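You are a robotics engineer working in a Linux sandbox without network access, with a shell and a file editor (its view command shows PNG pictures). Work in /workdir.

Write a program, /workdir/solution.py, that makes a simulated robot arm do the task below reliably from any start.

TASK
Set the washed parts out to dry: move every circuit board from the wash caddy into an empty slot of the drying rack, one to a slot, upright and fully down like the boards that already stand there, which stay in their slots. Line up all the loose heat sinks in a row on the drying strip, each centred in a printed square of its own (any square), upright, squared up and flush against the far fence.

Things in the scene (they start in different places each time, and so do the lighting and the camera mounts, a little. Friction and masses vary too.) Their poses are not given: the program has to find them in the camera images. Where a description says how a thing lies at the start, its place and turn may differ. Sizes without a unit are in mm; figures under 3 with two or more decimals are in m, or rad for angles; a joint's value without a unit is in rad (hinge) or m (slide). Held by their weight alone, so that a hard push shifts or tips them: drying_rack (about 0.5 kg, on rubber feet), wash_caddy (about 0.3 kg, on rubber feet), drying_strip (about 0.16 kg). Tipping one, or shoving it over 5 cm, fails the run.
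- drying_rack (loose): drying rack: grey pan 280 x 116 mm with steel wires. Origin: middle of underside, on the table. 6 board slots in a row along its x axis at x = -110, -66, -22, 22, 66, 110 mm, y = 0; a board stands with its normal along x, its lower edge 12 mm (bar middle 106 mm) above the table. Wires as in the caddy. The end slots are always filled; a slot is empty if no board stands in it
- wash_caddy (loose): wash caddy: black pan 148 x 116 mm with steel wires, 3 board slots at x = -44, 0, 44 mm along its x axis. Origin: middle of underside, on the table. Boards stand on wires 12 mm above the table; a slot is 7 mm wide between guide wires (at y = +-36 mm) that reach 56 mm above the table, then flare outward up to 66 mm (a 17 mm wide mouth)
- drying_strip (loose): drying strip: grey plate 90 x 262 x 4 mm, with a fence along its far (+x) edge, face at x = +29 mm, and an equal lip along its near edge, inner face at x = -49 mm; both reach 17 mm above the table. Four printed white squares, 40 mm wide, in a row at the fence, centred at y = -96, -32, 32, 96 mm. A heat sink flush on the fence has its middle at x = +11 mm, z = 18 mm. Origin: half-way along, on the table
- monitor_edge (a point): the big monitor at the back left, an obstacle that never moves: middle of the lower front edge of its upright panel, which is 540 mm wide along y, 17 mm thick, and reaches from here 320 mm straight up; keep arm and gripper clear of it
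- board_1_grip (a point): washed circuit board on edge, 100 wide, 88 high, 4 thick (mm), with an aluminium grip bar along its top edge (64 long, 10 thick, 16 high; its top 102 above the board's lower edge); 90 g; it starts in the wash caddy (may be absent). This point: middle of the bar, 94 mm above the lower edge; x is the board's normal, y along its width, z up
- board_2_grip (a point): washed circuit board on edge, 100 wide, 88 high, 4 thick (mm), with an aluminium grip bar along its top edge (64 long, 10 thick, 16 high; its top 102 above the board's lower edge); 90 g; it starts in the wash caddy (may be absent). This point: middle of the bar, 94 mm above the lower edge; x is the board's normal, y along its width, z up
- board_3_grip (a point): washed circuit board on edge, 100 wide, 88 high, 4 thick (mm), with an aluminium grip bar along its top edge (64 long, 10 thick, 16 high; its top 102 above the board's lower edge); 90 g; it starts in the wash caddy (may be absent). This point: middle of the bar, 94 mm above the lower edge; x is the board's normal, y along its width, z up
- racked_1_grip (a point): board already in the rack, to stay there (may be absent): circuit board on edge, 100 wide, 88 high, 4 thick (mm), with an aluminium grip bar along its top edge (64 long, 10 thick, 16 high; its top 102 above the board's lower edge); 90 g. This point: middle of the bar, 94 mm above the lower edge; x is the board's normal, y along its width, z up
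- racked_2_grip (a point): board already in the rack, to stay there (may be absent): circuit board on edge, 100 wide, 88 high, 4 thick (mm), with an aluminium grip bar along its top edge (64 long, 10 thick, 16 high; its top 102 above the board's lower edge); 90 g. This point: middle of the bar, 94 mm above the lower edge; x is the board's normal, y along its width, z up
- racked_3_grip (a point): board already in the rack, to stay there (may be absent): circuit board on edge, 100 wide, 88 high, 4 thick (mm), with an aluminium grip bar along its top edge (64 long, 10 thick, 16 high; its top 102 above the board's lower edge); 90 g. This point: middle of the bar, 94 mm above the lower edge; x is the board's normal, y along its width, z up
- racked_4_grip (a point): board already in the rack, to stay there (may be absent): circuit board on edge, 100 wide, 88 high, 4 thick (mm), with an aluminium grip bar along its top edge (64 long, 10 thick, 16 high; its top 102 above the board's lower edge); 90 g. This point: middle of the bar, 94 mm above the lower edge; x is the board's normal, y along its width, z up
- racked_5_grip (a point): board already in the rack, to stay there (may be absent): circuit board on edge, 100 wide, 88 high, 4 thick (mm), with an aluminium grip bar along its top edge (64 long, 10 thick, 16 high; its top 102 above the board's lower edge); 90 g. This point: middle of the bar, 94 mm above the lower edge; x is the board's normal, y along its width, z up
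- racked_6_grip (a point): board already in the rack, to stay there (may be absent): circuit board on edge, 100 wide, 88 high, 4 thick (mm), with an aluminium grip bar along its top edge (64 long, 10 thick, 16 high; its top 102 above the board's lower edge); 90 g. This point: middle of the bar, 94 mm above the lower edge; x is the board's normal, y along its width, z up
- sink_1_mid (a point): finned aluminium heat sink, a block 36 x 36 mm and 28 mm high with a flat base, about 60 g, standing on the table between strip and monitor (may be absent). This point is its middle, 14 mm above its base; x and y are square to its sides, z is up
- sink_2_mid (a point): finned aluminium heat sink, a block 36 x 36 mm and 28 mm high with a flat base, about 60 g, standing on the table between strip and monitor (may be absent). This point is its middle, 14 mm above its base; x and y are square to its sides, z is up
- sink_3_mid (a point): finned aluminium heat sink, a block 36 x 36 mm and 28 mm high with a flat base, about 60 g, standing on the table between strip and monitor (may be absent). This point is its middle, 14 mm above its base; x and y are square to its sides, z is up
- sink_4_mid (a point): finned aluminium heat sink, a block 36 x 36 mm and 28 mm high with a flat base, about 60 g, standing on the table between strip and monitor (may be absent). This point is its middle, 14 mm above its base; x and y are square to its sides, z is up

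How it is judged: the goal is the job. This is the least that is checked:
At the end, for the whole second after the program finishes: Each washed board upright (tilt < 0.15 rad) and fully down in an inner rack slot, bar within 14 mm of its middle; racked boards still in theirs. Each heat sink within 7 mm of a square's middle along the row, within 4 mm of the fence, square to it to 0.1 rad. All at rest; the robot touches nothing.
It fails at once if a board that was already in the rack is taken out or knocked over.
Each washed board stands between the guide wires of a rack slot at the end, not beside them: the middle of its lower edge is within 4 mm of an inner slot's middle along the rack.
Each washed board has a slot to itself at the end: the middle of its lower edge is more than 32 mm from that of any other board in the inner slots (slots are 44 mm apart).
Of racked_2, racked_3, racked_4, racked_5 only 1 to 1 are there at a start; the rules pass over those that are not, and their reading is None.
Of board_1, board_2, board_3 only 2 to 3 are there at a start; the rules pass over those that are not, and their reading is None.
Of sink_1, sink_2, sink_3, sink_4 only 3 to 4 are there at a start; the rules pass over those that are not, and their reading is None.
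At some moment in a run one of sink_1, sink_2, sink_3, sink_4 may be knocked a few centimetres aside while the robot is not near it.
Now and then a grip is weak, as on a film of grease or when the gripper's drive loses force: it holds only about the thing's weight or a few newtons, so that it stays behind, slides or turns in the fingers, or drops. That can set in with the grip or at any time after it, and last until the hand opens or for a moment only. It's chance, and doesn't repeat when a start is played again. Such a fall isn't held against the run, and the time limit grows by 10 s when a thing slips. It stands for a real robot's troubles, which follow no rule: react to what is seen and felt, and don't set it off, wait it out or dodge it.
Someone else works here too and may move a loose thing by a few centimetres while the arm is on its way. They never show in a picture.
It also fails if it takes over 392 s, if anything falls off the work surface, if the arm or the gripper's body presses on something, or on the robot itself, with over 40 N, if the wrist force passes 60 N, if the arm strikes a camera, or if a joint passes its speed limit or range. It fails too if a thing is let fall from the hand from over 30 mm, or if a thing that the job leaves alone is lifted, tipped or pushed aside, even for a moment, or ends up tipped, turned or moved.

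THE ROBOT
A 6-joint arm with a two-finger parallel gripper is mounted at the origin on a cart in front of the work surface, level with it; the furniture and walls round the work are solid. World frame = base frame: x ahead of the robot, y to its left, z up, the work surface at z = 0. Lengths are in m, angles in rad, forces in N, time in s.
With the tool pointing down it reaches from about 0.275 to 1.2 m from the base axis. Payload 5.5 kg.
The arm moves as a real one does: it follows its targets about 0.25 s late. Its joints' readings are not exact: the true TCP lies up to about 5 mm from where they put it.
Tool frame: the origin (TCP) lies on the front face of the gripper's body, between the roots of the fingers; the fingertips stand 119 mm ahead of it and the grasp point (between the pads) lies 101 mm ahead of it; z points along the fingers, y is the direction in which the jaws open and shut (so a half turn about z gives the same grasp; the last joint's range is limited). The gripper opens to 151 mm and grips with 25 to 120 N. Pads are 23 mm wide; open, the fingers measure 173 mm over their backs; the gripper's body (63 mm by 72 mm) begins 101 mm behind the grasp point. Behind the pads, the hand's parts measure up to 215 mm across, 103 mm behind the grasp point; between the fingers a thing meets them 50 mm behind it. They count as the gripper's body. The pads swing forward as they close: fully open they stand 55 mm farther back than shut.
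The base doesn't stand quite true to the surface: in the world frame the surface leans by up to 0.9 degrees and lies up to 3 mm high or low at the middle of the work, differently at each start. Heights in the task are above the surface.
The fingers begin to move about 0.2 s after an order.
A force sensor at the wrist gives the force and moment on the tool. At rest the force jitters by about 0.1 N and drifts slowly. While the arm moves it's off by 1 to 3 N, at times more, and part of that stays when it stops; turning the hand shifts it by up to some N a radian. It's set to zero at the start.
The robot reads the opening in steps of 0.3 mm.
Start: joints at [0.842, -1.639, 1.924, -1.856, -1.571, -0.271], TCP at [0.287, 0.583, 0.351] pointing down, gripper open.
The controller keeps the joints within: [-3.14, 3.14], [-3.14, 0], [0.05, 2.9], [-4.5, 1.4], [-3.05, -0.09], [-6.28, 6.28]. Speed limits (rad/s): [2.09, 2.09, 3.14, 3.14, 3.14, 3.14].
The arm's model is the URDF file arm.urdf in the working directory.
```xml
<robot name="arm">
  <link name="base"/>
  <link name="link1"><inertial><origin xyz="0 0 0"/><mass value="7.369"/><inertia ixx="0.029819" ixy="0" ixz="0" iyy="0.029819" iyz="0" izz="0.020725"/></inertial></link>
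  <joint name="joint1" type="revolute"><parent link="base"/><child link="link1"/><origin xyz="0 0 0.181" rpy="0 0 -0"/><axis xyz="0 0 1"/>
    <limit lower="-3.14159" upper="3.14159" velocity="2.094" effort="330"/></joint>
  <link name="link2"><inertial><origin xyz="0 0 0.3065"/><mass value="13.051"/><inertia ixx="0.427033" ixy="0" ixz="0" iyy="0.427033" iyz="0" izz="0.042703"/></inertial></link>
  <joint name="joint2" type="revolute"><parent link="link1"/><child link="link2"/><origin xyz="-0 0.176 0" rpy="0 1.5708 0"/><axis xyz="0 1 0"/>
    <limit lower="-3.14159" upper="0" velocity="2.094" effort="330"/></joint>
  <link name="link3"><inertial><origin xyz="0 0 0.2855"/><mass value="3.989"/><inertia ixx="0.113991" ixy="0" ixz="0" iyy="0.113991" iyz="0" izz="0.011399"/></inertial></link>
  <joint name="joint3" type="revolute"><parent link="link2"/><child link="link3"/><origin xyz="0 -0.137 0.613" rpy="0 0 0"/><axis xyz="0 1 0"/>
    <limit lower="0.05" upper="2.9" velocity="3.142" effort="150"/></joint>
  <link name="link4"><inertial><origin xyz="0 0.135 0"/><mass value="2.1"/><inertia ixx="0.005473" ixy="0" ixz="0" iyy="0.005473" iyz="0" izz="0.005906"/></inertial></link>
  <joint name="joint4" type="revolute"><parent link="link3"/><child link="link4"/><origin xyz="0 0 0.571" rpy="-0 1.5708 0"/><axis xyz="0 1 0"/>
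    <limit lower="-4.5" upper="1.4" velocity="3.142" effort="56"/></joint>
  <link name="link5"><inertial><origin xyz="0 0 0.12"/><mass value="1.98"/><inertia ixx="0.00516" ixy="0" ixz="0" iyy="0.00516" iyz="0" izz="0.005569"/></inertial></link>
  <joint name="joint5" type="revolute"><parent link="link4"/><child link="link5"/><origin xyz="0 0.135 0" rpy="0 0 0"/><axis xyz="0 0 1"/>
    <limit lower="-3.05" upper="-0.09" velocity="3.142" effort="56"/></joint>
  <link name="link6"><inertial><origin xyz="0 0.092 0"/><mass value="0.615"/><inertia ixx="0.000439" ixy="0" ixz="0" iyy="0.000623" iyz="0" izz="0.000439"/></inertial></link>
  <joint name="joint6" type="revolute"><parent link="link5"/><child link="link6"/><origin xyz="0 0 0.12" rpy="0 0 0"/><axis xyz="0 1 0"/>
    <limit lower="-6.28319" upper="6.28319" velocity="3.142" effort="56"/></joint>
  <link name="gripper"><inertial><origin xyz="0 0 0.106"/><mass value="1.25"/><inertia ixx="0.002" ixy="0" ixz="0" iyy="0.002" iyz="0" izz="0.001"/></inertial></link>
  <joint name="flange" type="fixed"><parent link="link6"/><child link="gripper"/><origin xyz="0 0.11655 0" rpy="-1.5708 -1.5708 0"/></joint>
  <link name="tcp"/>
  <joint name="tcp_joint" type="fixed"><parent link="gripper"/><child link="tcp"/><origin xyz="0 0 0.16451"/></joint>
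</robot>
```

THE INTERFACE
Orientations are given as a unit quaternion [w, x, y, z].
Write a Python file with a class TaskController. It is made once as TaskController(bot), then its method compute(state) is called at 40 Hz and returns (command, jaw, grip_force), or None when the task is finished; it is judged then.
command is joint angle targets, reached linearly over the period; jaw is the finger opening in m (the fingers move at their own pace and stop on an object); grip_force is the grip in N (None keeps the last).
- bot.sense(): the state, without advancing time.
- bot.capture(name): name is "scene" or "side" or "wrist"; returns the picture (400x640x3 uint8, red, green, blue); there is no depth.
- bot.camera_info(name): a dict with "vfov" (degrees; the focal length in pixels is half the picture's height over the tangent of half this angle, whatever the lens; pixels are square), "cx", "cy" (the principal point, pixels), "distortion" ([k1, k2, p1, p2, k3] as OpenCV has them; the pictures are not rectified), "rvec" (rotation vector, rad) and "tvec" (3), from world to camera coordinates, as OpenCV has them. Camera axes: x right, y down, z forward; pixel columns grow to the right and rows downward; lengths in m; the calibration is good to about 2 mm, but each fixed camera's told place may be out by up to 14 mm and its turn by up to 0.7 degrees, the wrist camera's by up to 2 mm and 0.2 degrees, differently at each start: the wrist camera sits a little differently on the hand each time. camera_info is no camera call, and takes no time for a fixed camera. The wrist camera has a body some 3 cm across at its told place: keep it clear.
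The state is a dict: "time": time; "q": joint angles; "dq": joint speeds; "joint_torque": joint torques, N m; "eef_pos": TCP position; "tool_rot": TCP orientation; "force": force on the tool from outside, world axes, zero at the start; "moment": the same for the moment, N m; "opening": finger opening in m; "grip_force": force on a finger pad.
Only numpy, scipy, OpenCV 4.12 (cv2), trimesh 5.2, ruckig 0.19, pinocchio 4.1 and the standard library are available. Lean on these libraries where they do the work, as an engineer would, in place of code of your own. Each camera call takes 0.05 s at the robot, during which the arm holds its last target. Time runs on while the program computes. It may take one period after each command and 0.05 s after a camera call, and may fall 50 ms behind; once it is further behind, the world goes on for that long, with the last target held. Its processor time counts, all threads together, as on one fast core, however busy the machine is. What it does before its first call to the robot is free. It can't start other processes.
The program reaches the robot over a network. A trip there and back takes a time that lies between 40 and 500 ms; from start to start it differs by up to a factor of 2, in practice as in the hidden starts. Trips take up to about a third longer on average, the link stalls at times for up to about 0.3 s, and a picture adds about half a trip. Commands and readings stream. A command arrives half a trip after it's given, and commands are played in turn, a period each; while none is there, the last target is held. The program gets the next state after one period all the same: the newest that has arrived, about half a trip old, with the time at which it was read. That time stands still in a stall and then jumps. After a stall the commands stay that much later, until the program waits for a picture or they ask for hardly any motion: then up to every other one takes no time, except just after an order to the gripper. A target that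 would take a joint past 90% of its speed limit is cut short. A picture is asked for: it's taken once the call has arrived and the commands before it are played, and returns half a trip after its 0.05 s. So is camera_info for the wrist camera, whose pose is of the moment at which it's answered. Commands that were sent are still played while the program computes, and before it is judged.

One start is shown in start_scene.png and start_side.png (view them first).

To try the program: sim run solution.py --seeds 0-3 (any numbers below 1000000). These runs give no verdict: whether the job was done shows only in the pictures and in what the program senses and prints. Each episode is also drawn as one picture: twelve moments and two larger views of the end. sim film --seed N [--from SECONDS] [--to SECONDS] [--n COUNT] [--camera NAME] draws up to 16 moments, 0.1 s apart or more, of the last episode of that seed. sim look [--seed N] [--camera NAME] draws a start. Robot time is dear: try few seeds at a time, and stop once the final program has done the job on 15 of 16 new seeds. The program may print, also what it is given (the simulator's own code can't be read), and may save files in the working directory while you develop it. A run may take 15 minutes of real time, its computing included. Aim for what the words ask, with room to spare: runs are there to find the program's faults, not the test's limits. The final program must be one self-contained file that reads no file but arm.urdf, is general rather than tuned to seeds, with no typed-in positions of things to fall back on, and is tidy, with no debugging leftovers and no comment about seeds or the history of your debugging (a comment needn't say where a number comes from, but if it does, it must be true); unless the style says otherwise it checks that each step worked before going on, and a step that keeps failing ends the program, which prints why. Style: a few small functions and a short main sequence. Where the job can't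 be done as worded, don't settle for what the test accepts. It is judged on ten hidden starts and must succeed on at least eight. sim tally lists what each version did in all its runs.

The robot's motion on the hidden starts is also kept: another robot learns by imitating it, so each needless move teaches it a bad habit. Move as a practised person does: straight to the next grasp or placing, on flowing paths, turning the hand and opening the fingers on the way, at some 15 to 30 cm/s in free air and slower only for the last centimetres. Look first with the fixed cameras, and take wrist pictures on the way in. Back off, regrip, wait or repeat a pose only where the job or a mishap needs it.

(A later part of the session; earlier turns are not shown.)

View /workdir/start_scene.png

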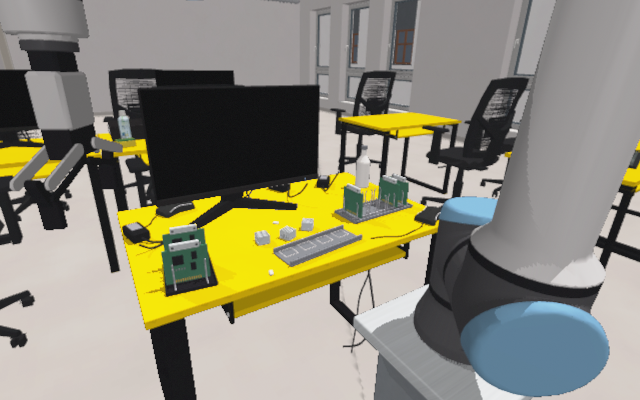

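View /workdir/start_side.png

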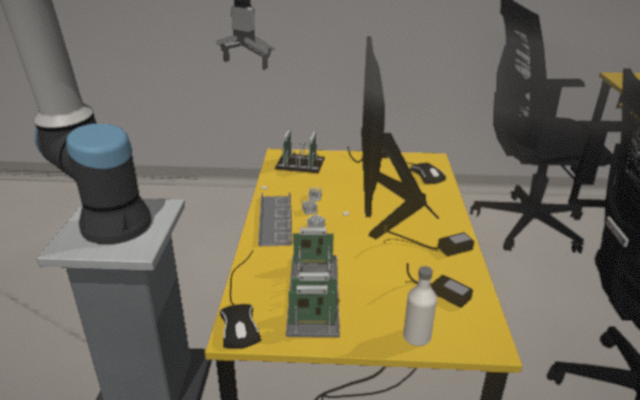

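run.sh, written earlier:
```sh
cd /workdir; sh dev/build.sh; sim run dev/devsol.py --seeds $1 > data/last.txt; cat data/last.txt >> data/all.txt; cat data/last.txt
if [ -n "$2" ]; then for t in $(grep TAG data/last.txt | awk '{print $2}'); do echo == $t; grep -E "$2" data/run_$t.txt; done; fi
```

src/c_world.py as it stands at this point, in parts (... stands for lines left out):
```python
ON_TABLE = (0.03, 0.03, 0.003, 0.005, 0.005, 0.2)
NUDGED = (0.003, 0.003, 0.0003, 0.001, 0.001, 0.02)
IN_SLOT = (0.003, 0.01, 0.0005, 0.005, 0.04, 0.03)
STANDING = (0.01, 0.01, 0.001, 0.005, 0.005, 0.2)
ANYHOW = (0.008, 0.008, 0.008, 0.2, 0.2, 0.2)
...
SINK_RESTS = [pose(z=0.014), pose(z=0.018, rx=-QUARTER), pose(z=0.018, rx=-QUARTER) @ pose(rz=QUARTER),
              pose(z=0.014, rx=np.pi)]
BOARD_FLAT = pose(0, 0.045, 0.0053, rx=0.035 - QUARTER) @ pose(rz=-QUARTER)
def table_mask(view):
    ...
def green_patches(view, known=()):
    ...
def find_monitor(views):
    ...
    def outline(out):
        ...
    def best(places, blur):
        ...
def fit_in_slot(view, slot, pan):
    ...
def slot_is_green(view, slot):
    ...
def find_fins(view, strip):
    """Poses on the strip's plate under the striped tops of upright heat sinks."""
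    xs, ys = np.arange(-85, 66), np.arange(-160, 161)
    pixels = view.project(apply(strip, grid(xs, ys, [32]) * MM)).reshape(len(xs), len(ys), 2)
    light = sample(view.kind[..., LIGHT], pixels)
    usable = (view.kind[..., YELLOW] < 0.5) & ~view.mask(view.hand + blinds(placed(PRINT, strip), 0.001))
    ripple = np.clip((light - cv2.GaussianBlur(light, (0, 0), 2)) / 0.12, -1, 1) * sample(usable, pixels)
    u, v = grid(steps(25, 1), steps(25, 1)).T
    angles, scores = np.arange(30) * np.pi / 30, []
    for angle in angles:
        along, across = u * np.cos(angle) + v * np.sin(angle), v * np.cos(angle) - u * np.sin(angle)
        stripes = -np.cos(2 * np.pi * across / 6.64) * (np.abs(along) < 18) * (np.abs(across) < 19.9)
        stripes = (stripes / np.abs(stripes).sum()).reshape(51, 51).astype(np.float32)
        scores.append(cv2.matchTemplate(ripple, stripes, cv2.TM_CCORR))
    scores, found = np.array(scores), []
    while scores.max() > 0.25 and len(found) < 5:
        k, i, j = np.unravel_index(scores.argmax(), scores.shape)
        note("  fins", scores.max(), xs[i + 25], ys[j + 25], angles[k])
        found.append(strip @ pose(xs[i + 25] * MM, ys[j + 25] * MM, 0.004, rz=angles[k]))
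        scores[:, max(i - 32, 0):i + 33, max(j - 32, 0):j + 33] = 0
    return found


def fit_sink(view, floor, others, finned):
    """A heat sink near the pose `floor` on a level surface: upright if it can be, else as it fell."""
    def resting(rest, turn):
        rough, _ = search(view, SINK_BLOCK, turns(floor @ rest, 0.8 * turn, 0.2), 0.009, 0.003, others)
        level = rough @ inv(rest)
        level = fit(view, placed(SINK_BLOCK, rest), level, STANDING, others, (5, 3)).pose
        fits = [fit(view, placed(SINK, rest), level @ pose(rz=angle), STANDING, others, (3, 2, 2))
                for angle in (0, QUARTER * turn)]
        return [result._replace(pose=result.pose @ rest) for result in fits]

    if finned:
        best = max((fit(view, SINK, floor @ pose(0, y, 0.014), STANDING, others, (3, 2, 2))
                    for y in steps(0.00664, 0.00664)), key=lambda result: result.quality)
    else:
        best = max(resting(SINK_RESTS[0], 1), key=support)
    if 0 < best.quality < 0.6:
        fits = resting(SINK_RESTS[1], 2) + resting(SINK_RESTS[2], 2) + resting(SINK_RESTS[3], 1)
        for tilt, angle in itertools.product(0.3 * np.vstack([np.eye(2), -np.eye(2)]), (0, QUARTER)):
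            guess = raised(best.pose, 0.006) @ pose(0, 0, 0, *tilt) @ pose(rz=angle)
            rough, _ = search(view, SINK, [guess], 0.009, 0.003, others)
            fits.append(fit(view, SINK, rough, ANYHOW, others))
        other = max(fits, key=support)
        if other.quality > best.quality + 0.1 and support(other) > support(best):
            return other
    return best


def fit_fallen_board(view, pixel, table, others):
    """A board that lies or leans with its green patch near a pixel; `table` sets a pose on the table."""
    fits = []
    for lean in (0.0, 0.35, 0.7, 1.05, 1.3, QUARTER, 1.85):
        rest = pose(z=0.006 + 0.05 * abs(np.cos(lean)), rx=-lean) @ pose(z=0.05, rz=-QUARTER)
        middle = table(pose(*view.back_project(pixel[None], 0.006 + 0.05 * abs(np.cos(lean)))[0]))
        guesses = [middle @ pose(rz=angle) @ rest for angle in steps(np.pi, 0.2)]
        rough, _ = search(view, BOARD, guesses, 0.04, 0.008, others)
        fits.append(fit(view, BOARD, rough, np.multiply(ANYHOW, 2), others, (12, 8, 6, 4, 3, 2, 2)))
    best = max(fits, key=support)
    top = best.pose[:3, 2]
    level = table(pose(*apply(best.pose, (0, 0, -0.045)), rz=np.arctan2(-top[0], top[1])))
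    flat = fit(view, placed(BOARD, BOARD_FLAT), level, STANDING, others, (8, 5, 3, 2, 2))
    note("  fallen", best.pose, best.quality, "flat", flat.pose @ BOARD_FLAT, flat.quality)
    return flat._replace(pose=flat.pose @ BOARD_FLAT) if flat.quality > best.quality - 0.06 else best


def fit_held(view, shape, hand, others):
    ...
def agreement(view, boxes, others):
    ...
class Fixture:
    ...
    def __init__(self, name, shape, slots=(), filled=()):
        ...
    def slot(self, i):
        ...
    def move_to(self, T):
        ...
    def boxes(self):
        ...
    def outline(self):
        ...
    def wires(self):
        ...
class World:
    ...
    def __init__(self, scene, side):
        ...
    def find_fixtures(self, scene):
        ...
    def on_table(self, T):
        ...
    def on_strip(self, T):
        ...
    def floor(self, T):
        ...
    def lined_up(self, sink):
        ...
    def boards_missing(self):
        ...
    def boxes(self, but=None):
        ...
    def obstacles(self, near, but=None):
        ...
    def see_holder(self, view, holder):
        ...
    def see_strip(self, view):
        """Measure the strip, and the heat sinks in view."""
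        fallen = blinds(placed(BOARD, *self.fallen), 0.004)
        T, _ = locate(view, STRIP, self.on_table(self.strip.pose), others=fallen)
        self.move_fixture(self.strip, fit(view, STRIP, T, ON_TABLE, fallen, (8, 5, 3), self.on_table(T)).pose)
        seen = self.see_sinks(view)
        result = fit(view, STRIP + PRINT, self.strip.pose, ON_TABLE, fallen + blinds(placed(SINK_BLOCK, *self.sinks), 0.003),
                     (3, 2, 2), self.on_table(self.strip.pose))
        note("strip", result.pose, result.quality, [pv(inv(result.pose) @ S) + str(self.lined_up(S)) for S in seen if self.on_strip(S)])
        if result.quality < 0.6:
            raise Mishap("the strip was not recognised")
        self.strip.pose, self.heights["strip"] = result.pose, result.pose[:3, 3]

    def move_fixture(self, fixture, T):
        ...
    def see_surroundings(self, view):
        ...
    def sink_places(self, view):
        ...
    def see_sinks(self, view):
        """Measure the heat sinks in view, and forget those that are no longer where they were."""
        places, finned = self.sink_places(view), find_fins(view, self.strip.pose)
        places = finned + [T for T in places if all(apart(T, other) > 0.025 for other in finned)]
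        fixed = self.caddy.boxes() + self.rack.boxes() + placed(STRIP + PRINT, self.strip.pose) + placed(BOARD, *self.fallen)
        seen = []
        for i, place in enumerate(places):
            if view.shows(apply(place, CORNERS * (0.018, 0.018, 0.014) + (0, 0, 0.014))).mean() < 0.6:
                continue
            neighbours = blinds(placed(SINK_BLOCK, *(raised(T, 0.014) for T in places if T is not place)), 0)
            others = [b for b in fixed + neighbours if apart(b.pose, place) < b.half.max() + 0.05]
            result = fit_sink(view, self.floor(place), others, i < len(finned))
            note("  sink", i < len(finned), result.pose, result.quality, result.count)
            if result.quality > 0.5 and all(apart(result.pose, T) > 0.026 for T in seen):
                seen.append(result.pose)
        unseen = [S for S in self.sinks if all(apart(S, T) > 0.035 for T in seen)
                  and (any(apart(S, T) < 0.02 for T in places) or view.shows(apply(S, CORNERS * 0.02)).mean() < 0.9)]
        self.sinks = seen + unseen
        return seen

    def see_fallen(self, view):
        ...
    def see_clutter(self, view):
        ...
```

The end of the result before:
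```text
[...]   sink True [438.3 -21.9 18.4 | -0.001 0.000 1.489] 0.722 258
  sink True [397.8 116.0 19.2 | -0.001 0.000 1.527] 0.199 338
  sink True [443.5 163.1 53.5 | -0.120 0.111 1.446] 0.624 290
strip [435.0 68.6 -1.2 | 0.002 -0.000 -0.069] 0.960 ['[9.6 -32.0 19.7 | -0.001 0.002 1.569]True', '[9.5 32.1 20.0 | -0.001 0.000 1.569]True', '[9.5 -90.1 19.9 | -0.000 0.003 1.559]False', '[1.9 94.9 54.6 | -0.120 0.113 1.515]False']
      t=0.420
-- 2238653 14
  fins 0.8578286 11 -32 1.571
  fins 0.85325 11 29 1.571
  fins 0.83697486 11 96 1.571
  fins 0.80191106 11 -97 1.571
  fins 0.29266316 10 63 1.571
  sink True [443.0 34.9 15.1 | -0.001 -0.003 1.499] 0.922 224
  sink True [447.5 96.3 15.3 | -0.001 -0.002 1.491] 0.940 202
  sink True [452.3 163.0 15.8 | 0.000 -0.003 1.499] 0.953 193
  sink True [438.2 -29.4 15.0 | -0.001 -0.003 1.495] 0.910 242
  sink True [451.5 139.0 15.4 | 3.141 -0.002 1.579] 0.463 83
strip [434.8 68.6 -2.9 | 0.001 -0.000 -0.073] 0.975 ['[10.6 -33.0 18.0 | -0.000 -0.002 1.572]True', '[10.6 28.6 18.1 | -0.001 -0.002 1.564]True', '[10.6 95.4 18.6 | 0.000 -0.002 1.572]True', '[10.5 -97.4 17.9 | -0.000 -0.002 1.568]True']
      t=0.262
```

```bash
cd /workdir; python - <<'E'
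s=open('src/c_world.py').read()
s=s.replace("while scores.max() > 0.25 and","while scores.max() > 0.38 and")
a=s.index("def fit_sink(");b=s.index("def fit_fallen_board")
s=s[:a]+'''def fit_resting_sink(view, floor, rest, others):
    """Fits of a heat sink that lies in one way near the pose `floor`, for each way its fins may run."""
    ways = 2 if abs(rest[2, 2]) > 0.5 else 4
    rough, _ = search(view, SINK_BLOCK, turns(floor @ rest, 0.4 * ways, 0.2), 0.009, 0.003, others)
    level = fit(view, placed(SINK_BLOCK, rest), rough @ inv(rest), STANDING, others, (5, 3)).pose
    fits = [fit(view, placed(SINK, rest), level @ pose(rz=angle), STANDING, others, (3, 2, 2))
            for angle in (0, QUARTER * ways / 2)]
    return [result._replace(pose=result.pose @ rest) for result in fits]


def fit_sink(view, floor, others, finned):
    """A heat sink near the pose `floor` on a level surface: upright if that fits, else tilted or fallen over."""
    if finned:      # the stripes may have been matched one fin out, and say little about the fins' ends
        guesses = [floor @ pose(x, y, 0.014) for x in steps(0.004, 0.004) for y in steps(0.00664, 0.00664)]
        best = max((fit(view, SINK, search(view, SINK, guesses[i::3], 0, 0.001, others)[0], STANDING, others, (3, 2))
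                    for i in range(3)), key=lambda result: result.quality)
    else:
        best = max(fit_resting_sink(view, floor, SINK_RESTS[0], others), key=support)
    if not 0 < best.quality < (0.5 if finned else 0.7):
        return best
    fits = [] if finned else [f for rest in SINK_RESTS[1:] for f in fit_resting_sink(view, floor, rest, others)]
    for tilt, angle in itertools.product(0.3 * np.vstack([np.eye(2), -np.eye(2)]), (0, QUARTER)[:2 - finned]):
        guess = raised(best.pose, 0.006) @ pose(0, 0, 0, *tilt) @ pose(rz=angle)
        fits.append(fit(view, SINK, search(view, SINK, [guess], 0.009, 0.003, others)[0], ANYHOW, others))
    other = max(fits, key=support)
    note("     other", best.quality, other.pose, other.quality, other.count)
    return other if other.quality > max(0.62, best.quality + 0.12) else best


'''+s[b:]
s=s.replace("""            if view.shows(apply(place, CORNERS * (0.018, 0.018, 0.014) + (0, 0, 0.014))).mean() < 0.6:
                continue
""","""            shown = view.shows(apply(place, CORNERS * (0.022, 0.022, 0.014) + (0, 0, 0.014))).mean()
            if shown < (0.85 if i < len(finned) else 0.6) or place[0, 3] > self.monitor[0, 3] + 0.02:
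                continue
""")
s=s.replace("if result.quality > 0.5 and all(apart","if result.quality > (0.4 if i < len(finned) else 0.55) and all(apart")
s=s.replace("""        self.move_fixture(self.strip, fit(view, STRIP, T, ON_TABLE, fallen, (8, 5, 3), self.on_table(T)).pose)
""","""        self.move_fixture(self.strip, T)
        cover = fallen + blinds(placed(SINK_BLOCK, *self.sinks), 0.006)
        self.move_fixture(self.strip, fit(view, STRIP, T, ON_TABLE, cover, (8, 5, 3), self.on_table(T)).pose)
""")
open('src/c_world.py','w').write(s)
E
sed -i 's/PROBE=False/PROBE=True/' dev/hooks.py; sh dev/run.sh 1-2 .
```

```text
seed 1: ran (103.87 s, 8.21 s of it while the program computed)
  peaks (forces smoothed over 0.04 s; joint_speed as a share of its limit): {'wrist_N': 55.82, 'joint_speed': 0.47}; upsets: ['sink_2 knocked at 41.3 s']
  printed:
    TAG 22449441
    26.2 s: the fingers have no room round the fallen board
    29.6 s: the caddy was not recognised
    30.7 s: the caddy was not recognised
    74.9 s: the fallen board is not where it was
    82.2 s: the fingers have no room round the fallen board
    Stopped: no slot of the rack is empty
seed 2: stopped at 49.89 s: the force at the wrist passed 60 N (49.89 s, 2.44 s of it while the program computed)
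  peaks (forces smoothed over 0.04 s; joint_speed as a share of its limit): {'wrist_N': 66.55, 'joint_speed': 0.38}; upsets: ['sink_1 was moved 19 mm at 4.7 s']
  printed:
    TAG 22449431
seed 1 drawn, picture: /workdir/pics/film_21_1.png
seed 2 drawn, picture: /workdir/pics/film_21_2.png
2 run
== 22449441
   0.1 VIEW 0
   0.1 VIEW 1
   0.1 world [490.3 323.1 0.0 | 0.000 0.000 -0.125] [567.4 -255.0 0.0 | 0.000 0.000 -1.425] [0, 5, 4] [444.4 37.0 0.0 | 0.000 0.000 0.000] [710.0 175.0 105.0 | 0.000 0.000 0.000] [568.0 139.5 14.0 | 0.000 0.000 0.000] [540.2 38.3 14.0 | 0.000 0.000 0.600] [555.4 207.6 14.0 | 0.000 0.000 -0.300]
   0.1 STEP fetch_board
   0.1 route 0.000 0.030
   3.3 look lag 0.08 [490.4 323.0 271.8 | -3.142 0.000 1.446]
   3.3 VIEW 2
   3.3 caddy [495.5 312.1 -0.6 | -0.000 0.000 -0.049] 0.840 was [490.3 323.1 0.0 | 0.000 0.000 -0.125] [(0, 0.65, False), (1, 0.86, True), (2, 0.47, True)]
   3.3    boards {0: '[0.9 1.3 0.0 | -0.000 0.022 -0.006]', 1: '[0.9 5.3 -0.0 | 0.000 -0.022 -0.004]', 2: '[1.0 0.9 -0.0 | -0.000 0.026 -0.003]'}
   3.3 route 0.000 0.020
   5.5 grip True True 0 0.009 [2.008 0.809 3.152] [496.3 317.4 206.3 | -3.141 0.000 1.519]
   5.5 route 0.135 0.022
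   8.6 STEP rack_board
   8.6 route 0.000 0.030
   9.3 look lag 0.13 [570.6 -276.8 331.7 | 3.141 -0.000 -2.996]
   9.3 VIEW 3
   9.3   held firm [0.4 -2.4 0.0 | -0.000 -0.000 -0.001] 0.592 0.678
   9.3   held best [0.4 -2.4 0.0 | -0.000 -0.000 -0.001] 0.592 0.798
   9.3 rack [569.2 -271.7 1.3 | -0.002 -0.001 -1.440] 0.721 was [567.4 -255.0 0.0 | 0.000 0.000 -1.425] [(0, 0.49, False), (1, 0.19, False), (2, 0.07, False), (3, 0.15, False), (4, 0.7, True), (5, 0.69, True)]
   9.3    boards {4: '[-1.2 1.7 -0.1 | -0.001 -0.022 -0.002]', 5: '[-1.1 -1.5 -0.1 | -0.001 -0.028 -0.001]'}
  11.7 put True [-1.043  3.925 -1.545] 0.009 26.656
  14.3 probe board 3.337
  14.8 STEP fetch_board
  14.8 route 0.000 0.013
  17.7 look lag 0.08 [451.6 314.4 271.3 | -3.141 0.000 1.522]
  17.7 VIEW 4
  17.7 caddy [497.4 312.1 -0.2 | -0.004 0.000 -0.052] 0.603 was [495.5 312.1 -0.6 | -0.000 0.000 -0.049] [(0, 0.8, True), (1, 0.08, False), (2, 0.48, False)]
  17.7    boards {0: '[0.7 1.0 -0.0 | 0.000 -0.012 -0.001]'}
  17.7 STEP hunt_board
  17.7 route 0.000 0.030
  21.0 look lag 0.07 [586.5 -249.9 360.2 | 3.142 -0.000 -3.141]
  21.0 VIEW 5
  21.0   around caddy 0.000 0 [0.0 -0.0 -0.0 | -0.000 0.000 -0.000]
  21.0   around rack 0.900 150 [-3.2 -0.5 0.0 | 0.000 0.000 0.000]
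  21.0   around strip 1.000 67 [1.5 -10.0 -0.0 | 0.000 0.000 0.006]
  21.0 rack [568.2 -268.6 2.0 | 0.001 -0.003 -1.440] 0.888 was [568.3 -268.6 1.4 | -0.001 -0.001 -1.440] [(0, 0.48, False), (1, 0.04, False), (2, 0.73, True), (3, 0.11, False), (4, 0.72, True), (5, 0.71, True)]
  21.0    boards {2: '[3.5 0.4 -0.0 | 0.000 0.009 0.001]', 4: '[0.8 1.9 -0.1 | -0.001 -0.028 0.001]', 5: '[0.7 -1.1 -0.1 | -0.000 -0.038 -0.001]'}
  21.0   fallen [555.2 -225.7 7.6 | 3.141 -1.295 -1.429] 0.000 flat [555.8 -220.3 6.9 | 0.005 -1.532 1.739] 0.208
  21.0   fallen [555.2 -225.7 7.6 | 3.141 -1.295 -1.429] 0.000 flat [555.8 -220.3 6.9 | 0.005 -1.532 1.739] 0.208
  21.0 route 0.000 0.030
  23.6 look lag 0.08 [544.4 37.1 359.8 | -3.142 0.000 -3.142]
  23.6 VIEW 6
  23.6   around caddy 0.689 108 [-0.0 0.4 -0.1 | -0.000 0.000 0.001]
  23.6   around rack 0.973 75 [2.6 1.6 0.0 | -0.000 0.000 0.000]
  23.6   around strip 1.000 101 [1.5 -1.8 -0.0 | -0.000 0.000 0.001]
  23.6   fallen [555.7 -163.0 103.5 | 0.000 0.052 1.708] 0.905 flat [549.7 -125.4 6.7 | -0.006 -1.539 -1.394] 0.257
  23.6   fallen [530.5 268.0 12.1 | 0.058 -1.045 1.518] 0.501 flat [521.0 258.2 5.3 | -0.018 -1.532 1.512] 0.297
  23.6 STEP fetch_fallen_board
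  23.6 route 0.000 0.030
  25.8 look lag 0.08 [576.0 -165.4 310.5 | 3.142 -0.000 3.142]
  25.8 VIEW 7
  25.8   around caddy 0.000 0 [0.0 -0.0 -0.0 | -0.000 0.000 -0.000]
  25.8   around rack 0.990 102 [-1.2 -0.9 0.0 | -0.000 -0.000 0.000]
  25.8   around strip 1.000 91 [-0.8 1.4 0.0 | -0.000 -0.000 -0.000]
  25.8   fallen [540.0 -141.2 71.2 | -0.069 -0.090 1.705] 0.533 flat [527.5 -179.8 6.8 | -0.060 -1.533 1.010] 0.058
  25.8   fallen [540.0 -141.2 71.2 | -0.069 -0.090 1.705] 0.533 flat [527.5 -179.8 6.8 | -0.060 -1.533 1.010] 0.058
  25.8   sink False [544.2 23.8 14.3 | 0.001 0.000 1.991] 0.949 234
  25.8 MISHAP the fingers have no room round the fallen board
  25.8 STEP fetch_board
  25.8 route 0.000 0.030
  29.1 look lag 0.12 [453.5 315.3 271.6 | -3.141 0.004 1.519]
  29.1 VIEW 8
  29.1 caddy [497.4 312.2 -0.5 | -0.004 0.000 -0.052] 0.596 was [497.4 312.1 -0.2 | -0.004 0.000 -0.052] [(0, 0.8, True), (1, 0.07, False), (2, 0.48, False)]
  29.1 MISHAP the caddy was not recognised
  29.1 STEP fetch_board
  29.1 route 0.000 0.030
  30.2 look lag 0.00 [453.5 315.2 271.6 | -3.141 0.004 1.519]
  30.2 VIEW 9
  30.2 caddy [497.4 312.0 -0.5 | -0.003 -0.000 -0.050] 0.598 was [497.4 312.1 -0.2 | -0.004 0.000 -0.052] [(0, 0.78, True), (1, 0.11, False), (2, 0.48, False)]
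  30.2 MISHAP the caddy was not recognised
  30.2 STEP fetch_board
  30.2 route 0.000 0.030
  31.4 look lag 0.01 [453.5 315.2 271.6 | -3.141 0.004 1.519]
  31.4 VIEW 10
  31.4 caddy [497.4 312.0 -0.6 | -0.003 -0.000 -0.050] 0.601 was [497.4 312.1 -0.2 | -0.004 0.000 -0.052] [(0, 0.79, True), (1, 0.12, False), (2, 0.48, False)]
  31.4    boards {0: '[0.8 0.9 -0.0 | 0.000 -0.012 -0.002]'}
  31.4 route 0.000 0.030
  33.5 grip True True 0 0.009 [0.158 0.736 3.253] [453.9 315.7 206.3 | 3.141 0.003 1.519]
  33.5 route 0.090 0.019
  36.5 STEP rack_board
  36.5 route 0.000 0.030
  37.2 look lag 0.12 [571.6 -291.1 333.8 | -3.138 0.001 -3.010]
  37.2 VIEW 11
  37.2   held firm [0.6 -0.8 0.0 | -0.000 0.000 -0.001] 0.671 0.682
  37.2   held best [0.6 -0.8 0.0 | -0.000 0.000 -0.001] 0.671 0.802
  37.2 rack [568.9 -270.1 0.6 | -0.000 -0.005 -1.440] 0.902 was [569.1 -269.9 2.0 | 0.001 -0.003 -1.439] [(0, 0.46, False), (1, 0.19, False), (2, 0.54, True), (3, 0.16, None), (4, 0.55, True), (5, 0.51, True)]
  37.2    boards {2: '[2.2 0.6 -0.0 | -0.000 0.033 0.003]', 4: '[-0.8 2.0 -0.1 | -0.001 -0.014 -0.000]', 5: '[-0.3 -1.6 -0.0 | -0.001 -0.020 0.008]'}
  39.4 put True [-1.324  4.912 -1.155] 0.009 26.789
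  42.0 probe board 3.132
  42.5 STEP check_rack
  42.5 route 0.000 0.016
  43.7 look lag 0.08 [550.6 -225.5 319.5 | -3.142 0.000 3.142]
  43.7 VIEW 12
  43.7 rack [569.1 -270.3 0.2 | -0.000 -0.002 -1.440] 0.899 was [568.9 -270.1 0.6 | -0.000 -0.005 -1.440] [(0, 0.33, False), (1, 0.1, False), (2, 0.65, True), (3, 0.84, True), (4, 0.87, True), (5, 0.85, True)]
  43.7    boards {2: '[0.5 1.4 -0.1 | -0.001 -0.001 -0.000]', 3: '[-6.9 1.2 -0.0 | 0.000 -0.090 0.001]', 4: '[-1.7 2.6 -0.1 | 0.001 -0.037 0.002]', 5: '[-1.5 -0.6 -0.2 | 0.002 -0.046 -0.001]'}
  43.7   sink False [543.6 24.9 13.4 | 0.001 -0.000 1.987] 0.960 224
  43.7 STEP fetch_sink
  43.7 route 0.000 0.030
  45.9 look lag 0.09 [543.6 25.0 253.8 | 3.142 -0.000 -2.725]
  45.9 VIEW 13
  45.9   around caddy 0.571 62 [-0.9 2.3 0.0 | 0.002 -0.000 0.000]
  45.9   around rack 0.000 0 [0.0 0.0 -0.0 | -0.000 0.000 0.000]
  45.9   around strip 1.000 122 [0.9 0.2 -0.1 | -0.000 0.000 0.000]
  45.9   sink False [545.6 25.3 14.2 | 0.000 0.001 1.987] 0.934 236
  45.9   sink False [531.4 235.9 13.2 | 0.002 0.000 1.511] 0.910 252
  45.9 route 0.000 0.024
  48.2 grip True True 0 0.035 [3.583 4.128 3.529] [545.5 25.4 122.6 | -3.140 -0.000 -2.725]
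  48.2 STEP line_up_sink
  48.2 route 0.000 0.030
  49.6 look lag 0.10 [459.1 -69.0 176.2 | -3.142 -0.000 -3.135]
  49.6 VIEW 14
  49.6   held firm [-0.3 -0.3 -0.0 | 0.000 -0.001 -0.000] 0.838 0.854
  49.6   held best [-0.3 -0.3 -0.0 | 0.000 -0.001 -0.000] 0.838 0.974
  49.6   sink False [573.1 129.8 11.0 | -0.000 0.001 1.602] 0.978 269
  49.6 strip [447.0 27.7 0.3 | -0.006 0.002 0.007] 0.963 []
  51.2 put True [-0.535  4.403 -1.149] 0.035 26.014
  53.1 probe heat sink 1.213
  53.6 STEP fetch_sink
  53.6 route 0.000 0.019
  55.3 look lag 0.08 [573.2 129.8 253.8 | 3.142 0.000 -3.111]
  55.3 VIEW 15
  55.3   around caddy 0.876 68 [0.1 1.9 0.0 | -0.000 0.000 -0.006]
  55.3   around rack 0.000 0 [0.0 0.0 -0.0 | -0.000 0.000 0.000]
  55.3   around strip 1.000 73 [2.2 -1.1 0.0 | -0.000 -0.000 0.004]
  55.3   sink False [573.6 128.2 13.7 | 0.001 0.001 1.601] 0.958 236
  55.3   sink False [532.0 236.0 13.8 | 0.002 0.001 1.513] 0.735 245
  55.3 route 0.000 0.024
  57.5 grip True True 0 0.035 [2.995 4.718 3.339] [573.8 128.3 122.2 | -3.140 -0.001 -3.111]
  57.5 STEP line_up_sink
  57.5 route 0.000 0.027
  59.1 look lag 0.14 [460.6 -4.6 177.0 | -3.136 -0.002 -3.130]
  59.1 VIEW 16
  59.1   held firm [0.2 -0.2 -0.0 | 0.000 -0.001 -0.000] 0.840 0.850
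  59.1   held best [0.2 -0.2 -0.0 | 0.000 -0.001 -0.000] 0.840 0.970
  59.1   fins 0.8303642 11 -96 1.571
  59.1   sink True [460.3 -68.4 19.5 | 0.007 0.001 1.580] 0.919 297
  59.1 strip [448.8 27.2 0.3 | -0.006 -0.001 0.012] 0.963 ['[10.4 -95.8 18.6 | 0.009 -0.005 1.568]True']
  60.8 put True [-0.418  4.489 -0.668] 0.035 25.653
  62.6 probe heat sink 1.162
  63.1 STEP fetch_sink
  63.1 route 0.000 0.018
  65.0 look lag 0.08 [532.0 236.1 253.7 | -3.142 0.000 -1.629]
  65.0 VIEW 17
  65.0   around caddy 0.822 60 [0.2 1.4 -0.0 | -0.000 0.000 0.001]
  65.0   around rack 0.000 0 [0.0 0.0 -0.0 | -0.000 0.000 0.000]
  65.0   around strip 1.000 88 [2.1 0.6 -0.0 | -0.000 -0.000 0.003]
  65.0   sink False [532.3 237.0 14.2 | 0.001 0.000 1.514] 0.910 189
  65.0 route 0.000 0.024
  67.3 grip True True 0 0.035 [-2.883  3.054 -0.011] [532.4 237.0 122.7 | 3.141 -0.000 -1.627]
  67.3 STEP line_up_sink
  67.3 route 0.000 0.020
  69.1 look lag 0.08 [461.2 60.7 176.5 | -3.135 0.001 -3.127]
  69.1 VIEW 18
  69.1   held firm [0.7 -0.4 0.1 | -0.000 0.000 0.000] 0.716 0.744
  69.1   held best [0.7 -0.4 0.1 | -0.000 0.000 0.000] 0.716 0.864
  69.1   fins 0.8416878 11 -32 1.571
  69.1   fins 0.83004045 11 -95 1.571
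  69.1   sink True [461.7 -4.7 19.8 | 0.005 0.001 1.585] 0.875 298
  69.1   sink True [462.3 -69.1 20.3 | 0.005 0.003 1.583] 0.919 325
  69.1 strip [450.7 27.0 1.0 | -0.007 -0.002 0.011] 0.980 ['[10.6 -32.0 18.5 | 0.007 -0.005 1.574]True', '[10.5 -96.3 18.6 | 0.007 -0.003 1.571]True']
  71.0 put True [-0.192  3.855 -0.632] 0.035 32.333
  72.2 probe heat sink -1.711
  72.7 STEP fetch_fallen_board
  72.7 route 0.000 0.025
  74.5 look lag 0.12 [562.6 -136.9 309.4 | -3.142 0.000 3.142]
  74.5 VIEW 19
  74.5   around caddy 0.000 0 [0.0 0.0 0.0 | -0.000 0.000 0.000]
  74.5   around rack 0.953 64 [-1.1 0.3 0.0 | 0.000 0.000 0.001]
  74.5   around strip 1.000 66 [3.2 -1.2 0.0 | 0.000 0.000 -0.005]
  74.5   fallen [551.7 -212.3 25.8 | -3.088 -0.601 -1.431] 0.409 flat [557.4 -226.1 5.7 | 0.076 -1.535 1.652] 0.257
  74.5   fallen [551.7 -212.3 25.8 | -3.088 -0.601 -1.431] 0.409 flat [557.4 -226.1 5.7 | 0.076 -1.535 1.652] 0.257
  74.5 MISHAP the fallen board is not where it was
  74.5 STEP hunt_board
  74.5 route 0.000 0.030
  76.6 look lag 0.08 [591.8 -291.5 359.5 | -3.142 0.000 3.142]
  76.6 VIEW 20
  76.6   around caddy 0.000 0 [0.0 0.0 0.0 | -0.000 0.000 0.000]
  76.6   around rack 0.836 146 [0.6 -0.8 0.1 | 0.000 0.000 -0.001]
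  76.6   around strip 1.000 53 [-0.4 0.1 0.0 | -0.000 0.000 -0.001]
  76.6 rack [568.5 -269.8 1.4 | -0.003 -0.002 -1.440] 0.701 was [568.5 -269.9 0.3 | -0.000 -0.002 -1.440] [(0, 0.46, False), (1, 0.17, False), (2, 0.53, False), (3, 0.79, True), (4, 0.57, True), (5, 0.52, True)]
  76.6    boards {3: '[-6.0 0.8 -0.0 | 0.000 0.000 -0.005]', 4: '[-0.9 1.7 -0.1 | -0.001 -0.020 -0.002]', 5: '[-0.8 -1.6 -0.1 | -0.001 -0.013 -0.000]'}
  76.6   fallen [554.0 -158.7 101.4 | 0.038 0.024 1.714] 0.567 flat [591.8 -137.8 6.3 | 0.059 -1.538 -2.594] 0.213
  76.6   fallen [547.0 -188.5 69.9 | 0.165 -1.280 -1.604] 0.494 flat [551.6 -191.6 6.6 | -0.043 -1.539 -1.425] 0.487
  76.6 route 0.000 0.030
  79.3 look lag 0.09 [553.9 26.4 359.6 | -3.142 0.000 -3.142]
  79.3 VIEW 21
  79.3   around caddy 0.584 79 [-1.3 -2.1 0.3 | 0.000 0.001 0.002]
  79.3   around rack 1.000 70 [1.1 1.4 0.0 | 0.000 0.000 0.001]
  79.3   around strip 1.000 100 [1.5 -0.9 -0.3 | -0.000 0.000 0.001]
  79.3   fallen [555.5 -162.4 103.2 | 0.002 0.051 1.711] 0.920 flat [552.2 -125.4 6.4 | -0.045 -1.539 -1.402] 0.236
  79.3   fallen [567.0 -249.1 109.0 | 0.019 -0.061 -1.427] 0.833 flat [554.3 -214.2 6.6 | -0.065 -1.538 -1.085] 0.437
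  79.3   fallen [514.4 276.2 5.8 | 0.164 -1.568 1.266] 0.000 flat [520.5 278.8 5.1 | 0.020 -1.533 1.489] 0.504
  79.3 STEP fetch_fallen_board
  79.3 route 0.000 0.030
  81.7 look lag 0.09 [575.8 -164.8 310.1 | 3.142 -0.000 3.142]
  81.7 VIEW 22
  81.7   around caddy 0.000 0 [0.0 0.0 0.0 | -0.000 0.000 0.000]
  81.7   around rack 0.980 101 [-1.5 -0.7 0.0 | -0.000 -0.000 -0.000]
  81.7   around strip 1.000 55 [-0.9 1.0 0.0 | -0.000 0.000 0.001]
  81.7   fallen [522.3 -303.3 22.1 | 2.077 -1.550 -1.944] 0.595 flat [522.3 -298.0 6.8 | -0.085 -1.535 0.217] 0.745
  81.7   fallen [597.1 -246.0 102.3 | -0.313 -0.028 -1.499] 0.488 flat [629.2 -244.5 6.7 | 0.089 -1.537 -3.077] 0.355
  81.7   fallen [541.2 -142.9 62.6 | 1.219 -1.525 -2.656] 0.549 flat [545.4 -137.2 6.4 | -0.046 -1.539 -1.390] 0.495
  81.7   fins 0.73311144 16 31 0.000
  81.7 MISHAP the fingers have no room round the fallen board
  81.7 STEP fetch_fallen_board
  81.7 route 0.000 0.030
  83.9 look lag 0.42 [586.9 -292.5 310.5 | 3.142 -0.000 3.142]
  83.9 VIEW 23
  83.9   around caddy 0.000 0 [0.0 0.0 0.0 | -0.000 0.000 0.000]
  83.9   around rack 0.891 46 [-0.8 -0.3 0.0 | -0.000 0.000 -0.001]
  83.9   around strip 0.998 43 [-0.2 1.2 0.0 | -0.000 -0.000 -0.003]
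  83.9   fallen [554.3 -157.2 101.3 | 0.038 0.027 1.715] 0.592 flat [586.8 -129.0 6.3 | 0.051 -1.539 -2.466] 0.155
  83.9   fallen [614.0 -229.6 7.5 | -0.053 -1.235 -2.950] 0.410 flat [613.3 -230.8 6.6 | 0.088 -1.537 -3.095] 0.368
  83.9   fallen [614.0 -229.6 7.5 | -0.053 -1.235 -2.950] 0.410 flat [613.3 -230.8 6.6 | 0.088 -1.537 -3.095] 0.368
  83.9   fins 0.4450119 18 -97 1.571
  83.9 route 0.000 0.020
  87.0 grip True True 0 0.009 [-0.408  3.48   2.423] [557.6 -153.9 202.0 | -3.114 -0.038 -2.999]
  87.0 STEP rack_board
  87.0 route 0.090 0.022
  88.4 look lag 0.08 [566.4 -246.1 333.2 | -3.140 -0.004 -3.011]
  88.4 VIEW 24
  88.4   held firm [-1.3 -0.0 -0.0 | 0.000 -0.000 -0.001] 0.557 0.487
  88.4   held best [0.2 -0.2 -2.4 | -0.000 -0.027 -0.000] 0.620 0.739
  88.4 rack [568.8 -269.3 1.6 | -0.003 -0.004 -1.440] 0.992 was [568.7 -268.5 1.5 | -0.003 -0.002 -1.440] [(0, 0.2, False), (1, 0.08, False), (2, 0.88, True), (3, 0.84, True), (4, 0.79, True), (5, 0.79, True)]
  88.4    boards {2: '[1.7 13.5 0.0 | 0.000 0.013 -0.007]', 3: '[-5.5 0.7 -0.1 | -0.000 -0.078 0.001]', 4: '[-0.7 1.7 -0.1 | -0.000 -0.026 -0.002]', 5: '[-0.7 -1.9 -0.1 | -0.000 -0.037 0.004]'}
  90.9 put True [-0.458  4.152 -1.17 ] 0.009 26.374
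  95.5 probe board []
  96.0 STEP hunt_board
  96.0 route 0.000 0.010
  97.3 look lag 0.10 [580.5 -203.4 360.5 | -3.142 0.000 3.142]
  97.3 VIEW 25
  97.3   around caddy 0.000 0 [0.0 0.0 0.0 | -0.000 0.000 0.000]
  97.3   around rack 1.000 128 [0.1 -0.4 0.0 | 0.000 -0.000 -0.001]
  97.3   around strip 1.000 91 [-0.0 -1.1 -0.0 | 0.000 -0.000 0.002]
  97.3 rack [568.3 -269.6 2.4 | -0.001 -0.004 -1.440] 1.000 was [568.4 -269.5 1.6 | -0.003 -0.004 -1.440] [(0, 0.19, False), (1, 0.82, True), (2, 0.65, True), (3, 0.73, True), (4, 0.82, True), (5, 0.89, True)]
  97.3    boards {1: '[2.5 -0.7 -0.1 | -0.000 0.008 0.003]', 2: '[1.6 1.3 -0.1 | -0.001 -0.005 -0.003]', 3: '[-5.9 1.1 -0.1 | -0.001 -0.092 -0.002]', 4: '[-0.9 2.2 -0.1 | -0.001 -0.038 -0.001]', 5: '[-1.1 -1.1 -0.2 | 0.001 -0.049 0.001]'}
  97.3 route 0.000 0.030
  99.4 look lag 0.09 [553.7 27.6 359.9 | -3.142 0.000 -3.142]
  99.4 VIEW 26
  99.4   around caddy 0.578 80 [-1.3 -2.1 0.2 | -0.001 -0.000 0.001]
  99.4   around rack 1.000 104 [0.9 1.4 0.0 | 0.000 0.000 0.000]
  99.4   around strip 1.000 100 [1.2 -1.0 -0.2 | -0.000 0.000 0.000]
  99.4   fallen [539.9 312.3 106.3 | -0.738 0.198 3.104] 0.850 flat [538.6 300.9 5.1 | -0.026 -1.531 1.409] 0.207
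  99.4 STEP fetch_fallen_board
  99.4 route 0.000 0.030
 101.7 look lag 0.10 [567.6 342.4 308.5 | -3.142 -0.000 -3.142]
 101.7 VIEW 27
 101.7   around caddy 0.812 122 [3.3 -2.6 0.0 | -0.000 0.000 0.002]
 101.7   around rack 0.000 0 [0.0 0.0 0.0 | 0.000 0.000 0.000]
 101.7   around strip 1.000 41 [1.8 -1.4 0.0 | 0.000 0.000 0.000]
 101.7   fallen [544.4 310.7 102.8 | 0.000 -0.002 3.090] 0.503 flat [571.8 314.2 4.9 | 0.125 -1.535 2.963] 0.472
== 22449431
   0.1 VIEW 0
   0.1 VIEW 1
   0.1 world [452.0 382.0 0.0 | 0.000 0.000 -0.075] [589.7 -227.7 0.0 | 0.000 0.000 1.425] [0, 5, 2] [464.4 111.6 0.0 | 0.000 0.000 -0.125] [705.0 175.0 105.0 | 0.000 0.000 0.000] [569.3 262.2 14.0 | 0.000 0.000 -0.300] [557.8 50.0 14.0 | 0.000 0.000 -0.300] [553.2 191.0 14.0 | 0.000 0.000 -0.300] [554.1 -33.6 14.0 | 0.000 0.000 0.000]
   0.1 STEP fetch_board
   0.1 route 0.000 0.030
   3.1 look lag 0.09 [452.1 381.9 271.8 | -3.142 0.000 1.496]
   3.1 VIEW 2
   3.1 caddy [466.1 366.0 1.5 | 0.001 -0.001 -0.066] 0.990 was [452.0 382.0 0.0 | 0.000 0.000 -0.075] [(0, 0.08, False), (1, 0.62, True), (2, 0.81, True)]
   3.1    boards {1: '[-1.2 1.5 -0.0 | -0.000 -0.014 -0.001]', 2: '[-0.6 -2.1 -0.1 | -0.002 -0.027 0.007]'}
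   3.1 route 0.000 0.023
   5.3 grip True True 0 0.009 [0.308 0.056 3.317] [465.5 367.4 208.3 | 3.141 -0.001 1.505]
   5.3 route 0.135 0.023
   8.7 STEP rack_board
   8.7 route 0.000 0.030
   9.3 look lag 0.13 [580.1 -292.9 331.7 | 3.141 -0.000 2.996]
   9.3 VIEW 3
   9.3   held firm [1.9 -0.4 0.0 | -0.001 -0.001 0.000] 0.416 0.524
   9.3   held best [-2.2 0.1 11.6 | -0.001 -0.027 0.001] 0.662 0.821
   9.3 rack [620.7 -259.6 -2.1 | 0.002 -0.001 1.442] 0.955 was [589.7 -227.7 0.0 | 0.000 0.000 1.425] [(0, 0.87, True), (1, 0.05, False), (2, 0.92, None), (3, 0.16, False), (4, 0.14, False), (5, 0.75, True)]
   9.3    boards {0: '[0.1 1.7 -0.0 | -0.001 0.022 -0.006]', 2: '[-0.6 -3.2 0.0 | -0.000 -0.014 0.007]', 5: '[-0.9 3.0 -0.1 | -0.003 -0.042 0.012]'}
  11.8 put True [-0.324  0.769 -0.964] 0.008 30.866
  16.5 probe board []
  17.0 STEP fetch_board
  17.0 route 0.000 0.024
  20.4 look lag 0.11 [509.8 363.0 273.3 | 3.141 -0.001 1.505]
  20.4 VIEW 4
  20.4 caddy [465.3 366.8 0.9 | 0.005 0.001 -0.068] 0.912 was [466.1 366.0 1.5 | 0.001 -0.001 -0.066] [(0, 0.14, False), (1, 0.12, False), (2, 0.93, True)]
  20.4    boards {2: '[-0.7 -1.7 0.0 | 0.000 -0.018 -0.005]'}
  20.4 route 0.000 0.030
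  22.5 grip True True 0 0.009 [-0.54   0.069  3.307] [508.8 361.2 207.7 | -3.141 -0.005 1.501]
  22.5 route 0.090 0.015
  25.6 STEP rack_board
  25.6 route 0.000 0.030
  26.2 look lag 0.11 [623.8 -237.9 329.7 | 3.141 -0.002 3.013]
  26.2 VIEW 5
  26.2   held firm [-0.2 -0.6 0.0 | 0.000 -0.000 -0.000] 0.672 0.835
  26.2   held best [-0.2 -0.6 0.0 | 0.000 -0.000 -0.000] 0.672 0.955
  26.2 rack [620.7 -259.8 -1.7 | 0.003 -0.004 1.442] 1.000 was [620.7 -259.6 -2.1 | 0.002 -0.001 1.442] [(0, 0.8, True), (1, 0.93, True), (2, 0.9, True), (3, 0.17, None), (4, 0.05, False), (5, 0.8, True)]
  26.2    boards {0: '[0.5 1.9 -0.1 | -0.002 0.037 -0.000]', 1: '[5.2 7.5 -0.1 | 0.000 0.084 -0.004]', 2: '[0.3 1.5 -0.1 | -0.000 0.015 -0.000]', 5: '[-0.3 3.4 -0.1 | -0.001 -0.029 0.002]'}
  28.5 put True [-0.442  1.293 -1.186] 0.009 27.092
  31.9 probe board 4.966
  32.4 STEP check_rack
  32.4 route 0.000 0.014
  33.6 look lag 0.13 [597.2 -204.1 317.8 | -3.142 0.000 -3.141]
  33.6 VIEW 6
  33.6 rack [620.5 -258.8 -1.6 | 0.003 -0.003 1.443] 0.948 was [620.7 -259.8 -1.7 | 0.003 -0.004 1.442] [(0, 0.77, True), (1, 0.86, True), (2, 0.87, True), (3, 0.8, True), (4, 0.04, False), (5, 0.78, True)]
  33.6    boards {0: '[0.6 1.8 -0.1 | -0.002 0.041 -0.004]', 1: '[5.1 7.8 -0.1 | 0.000 0.086 -0.004]', 2: '[0.4 0.7 0.0 | -0.001 0.025 -0.006]', 3: '[-2.3 1.4 -0.0 | -0.001 -0.005 -0.015]', 5: '[-0.1 2.5 -0.0 | -0.002 -0.019 0.016]'}
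  33.6   sink False [583.2 -64.5 13.2 | -0.003 -0.004 1.852] 0.952 214
  33.6   sink False [582.4 25.3 14.0 | -0.000 -0.006 1.226] 0.908 228
  33.6 STEP fetch_sink
  33.6 route 0.000 0.030
  35.4 look lag 0.12 [583.2 -64.4 253.2 | 3.142 -0.000 -2.860]
  35.4 VIEW 7
  35.4   around caddy 0.000 0 [0.0 0.0 0.0 | -0.000 0.000 0.000]
  35.4   around rack 1.000 98 [0.4 -1.4 0.0 | -0.000 -0.000 0.001]
  35.4   around strip 0.988 83 [23.3 -14.4 -0.2 | 0.003 0.001 0.037]
  35.4   sink False [584.5 -64.4 13.2 | -0.004 -0.004 1.855] 1.000 235
  35.4   sink False [583.6 26.0 13.4 | -0.005 -0.006 1.217] 0.965 219
  35.4   sink False [576.1 170.4 14.0 | -0.005 -0.005 1.402] 0.988 262
  35.4 route 0.000 0.012
  37.8 grip True True 0 0.035 [-0.454  1.891  1.101] [584.2 -64.9 121.6 | 3.138 0.004 -2.858]
  37.8 STEP line_up_sink
  37.8 route 0.000 0.018
  39.1 look lag 0.13 [488.2 -2.5 175.9 | 3.138 -0.001 3.053]
  39.1 VIEW 8
  39.1   held firm [0.0 -1.0 -0.0 | -0.000 -0.001 0.000] 0.972 0.985
  39.1   held best [0.0 -1.0 -0.0 | -0.000 -0.001 0.000] 0.972 1.105
  39.1   sink False [577.1 170.6 12.8 | -0.008 -0.005 1.398] 0.985 292
  39.1 strip [486.0 94.4 -0.4 | 0.006 0.000 -0.091] 0.959 []
  40.9 put True [-0.355  1.576 -1.322] 0.035 26.095
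  42.8 probe heat sink 1.246
  43.3 STEP fetch_sink
  43.3 route 0.000 0.019
  44.6 look lag 0.11 [583.7 26.1 253.6 | 3.142 0.000 2.787]
  44.6 VIEW 9
  44.6   around caddy 0.000 0 [0.0 0.0 0.0 | -0.000 0.000 0.000]
  44.6   around rack 1.000 41 [-2.4 0.1 0.0 | 0.000 -0.000 -0.003]
  44.6   around strip 1.000 91 [1.2 -0.7 -0.0 | -0.000 0.000 0.009]
  44.6   sink False [583.5 24.6 13.9 | -0.007 -0.004 1.211] 0.996 236
  44.6   sink False [609.5 234.6 14.1 | -0.008 -0.005 1.342] 0.972 301
  44.6   sink False [576.7 169.5 14.0 | -0.006 -0.005 1.398] 0.987 273
  44.6 route 0.000 0.024
  47.1 grip True True 0 0.035 [ 0.184  0.797 -0.625] [582.7 24.5 122.4 | 3.138 0.007 2.781]
  47.1 STEP line_up_sink
  47.1 route 0.000 0.030
  48.3 look lag 0.12 [490.1 -3.7 175.5 | 3.136 -0.001 3.060]
  48.3 VIEW 10
  48.3   held firm [0.7 -0.7 -0.0 | -0.000 -0.002 0.000] 0.927 0.954
  48.3   held best [0.7 -0.7 -0.0 | -0.000 -0.002 0.000] 0.927 1.074
  48.3   sink False [577.1 170.7 12.5 | -0.009 -0.005 1.401] 0.996 292
  48.3 strip [487.3 93.8 -0.4 | 0.005 0.000 -0.079] 0.938 []
```

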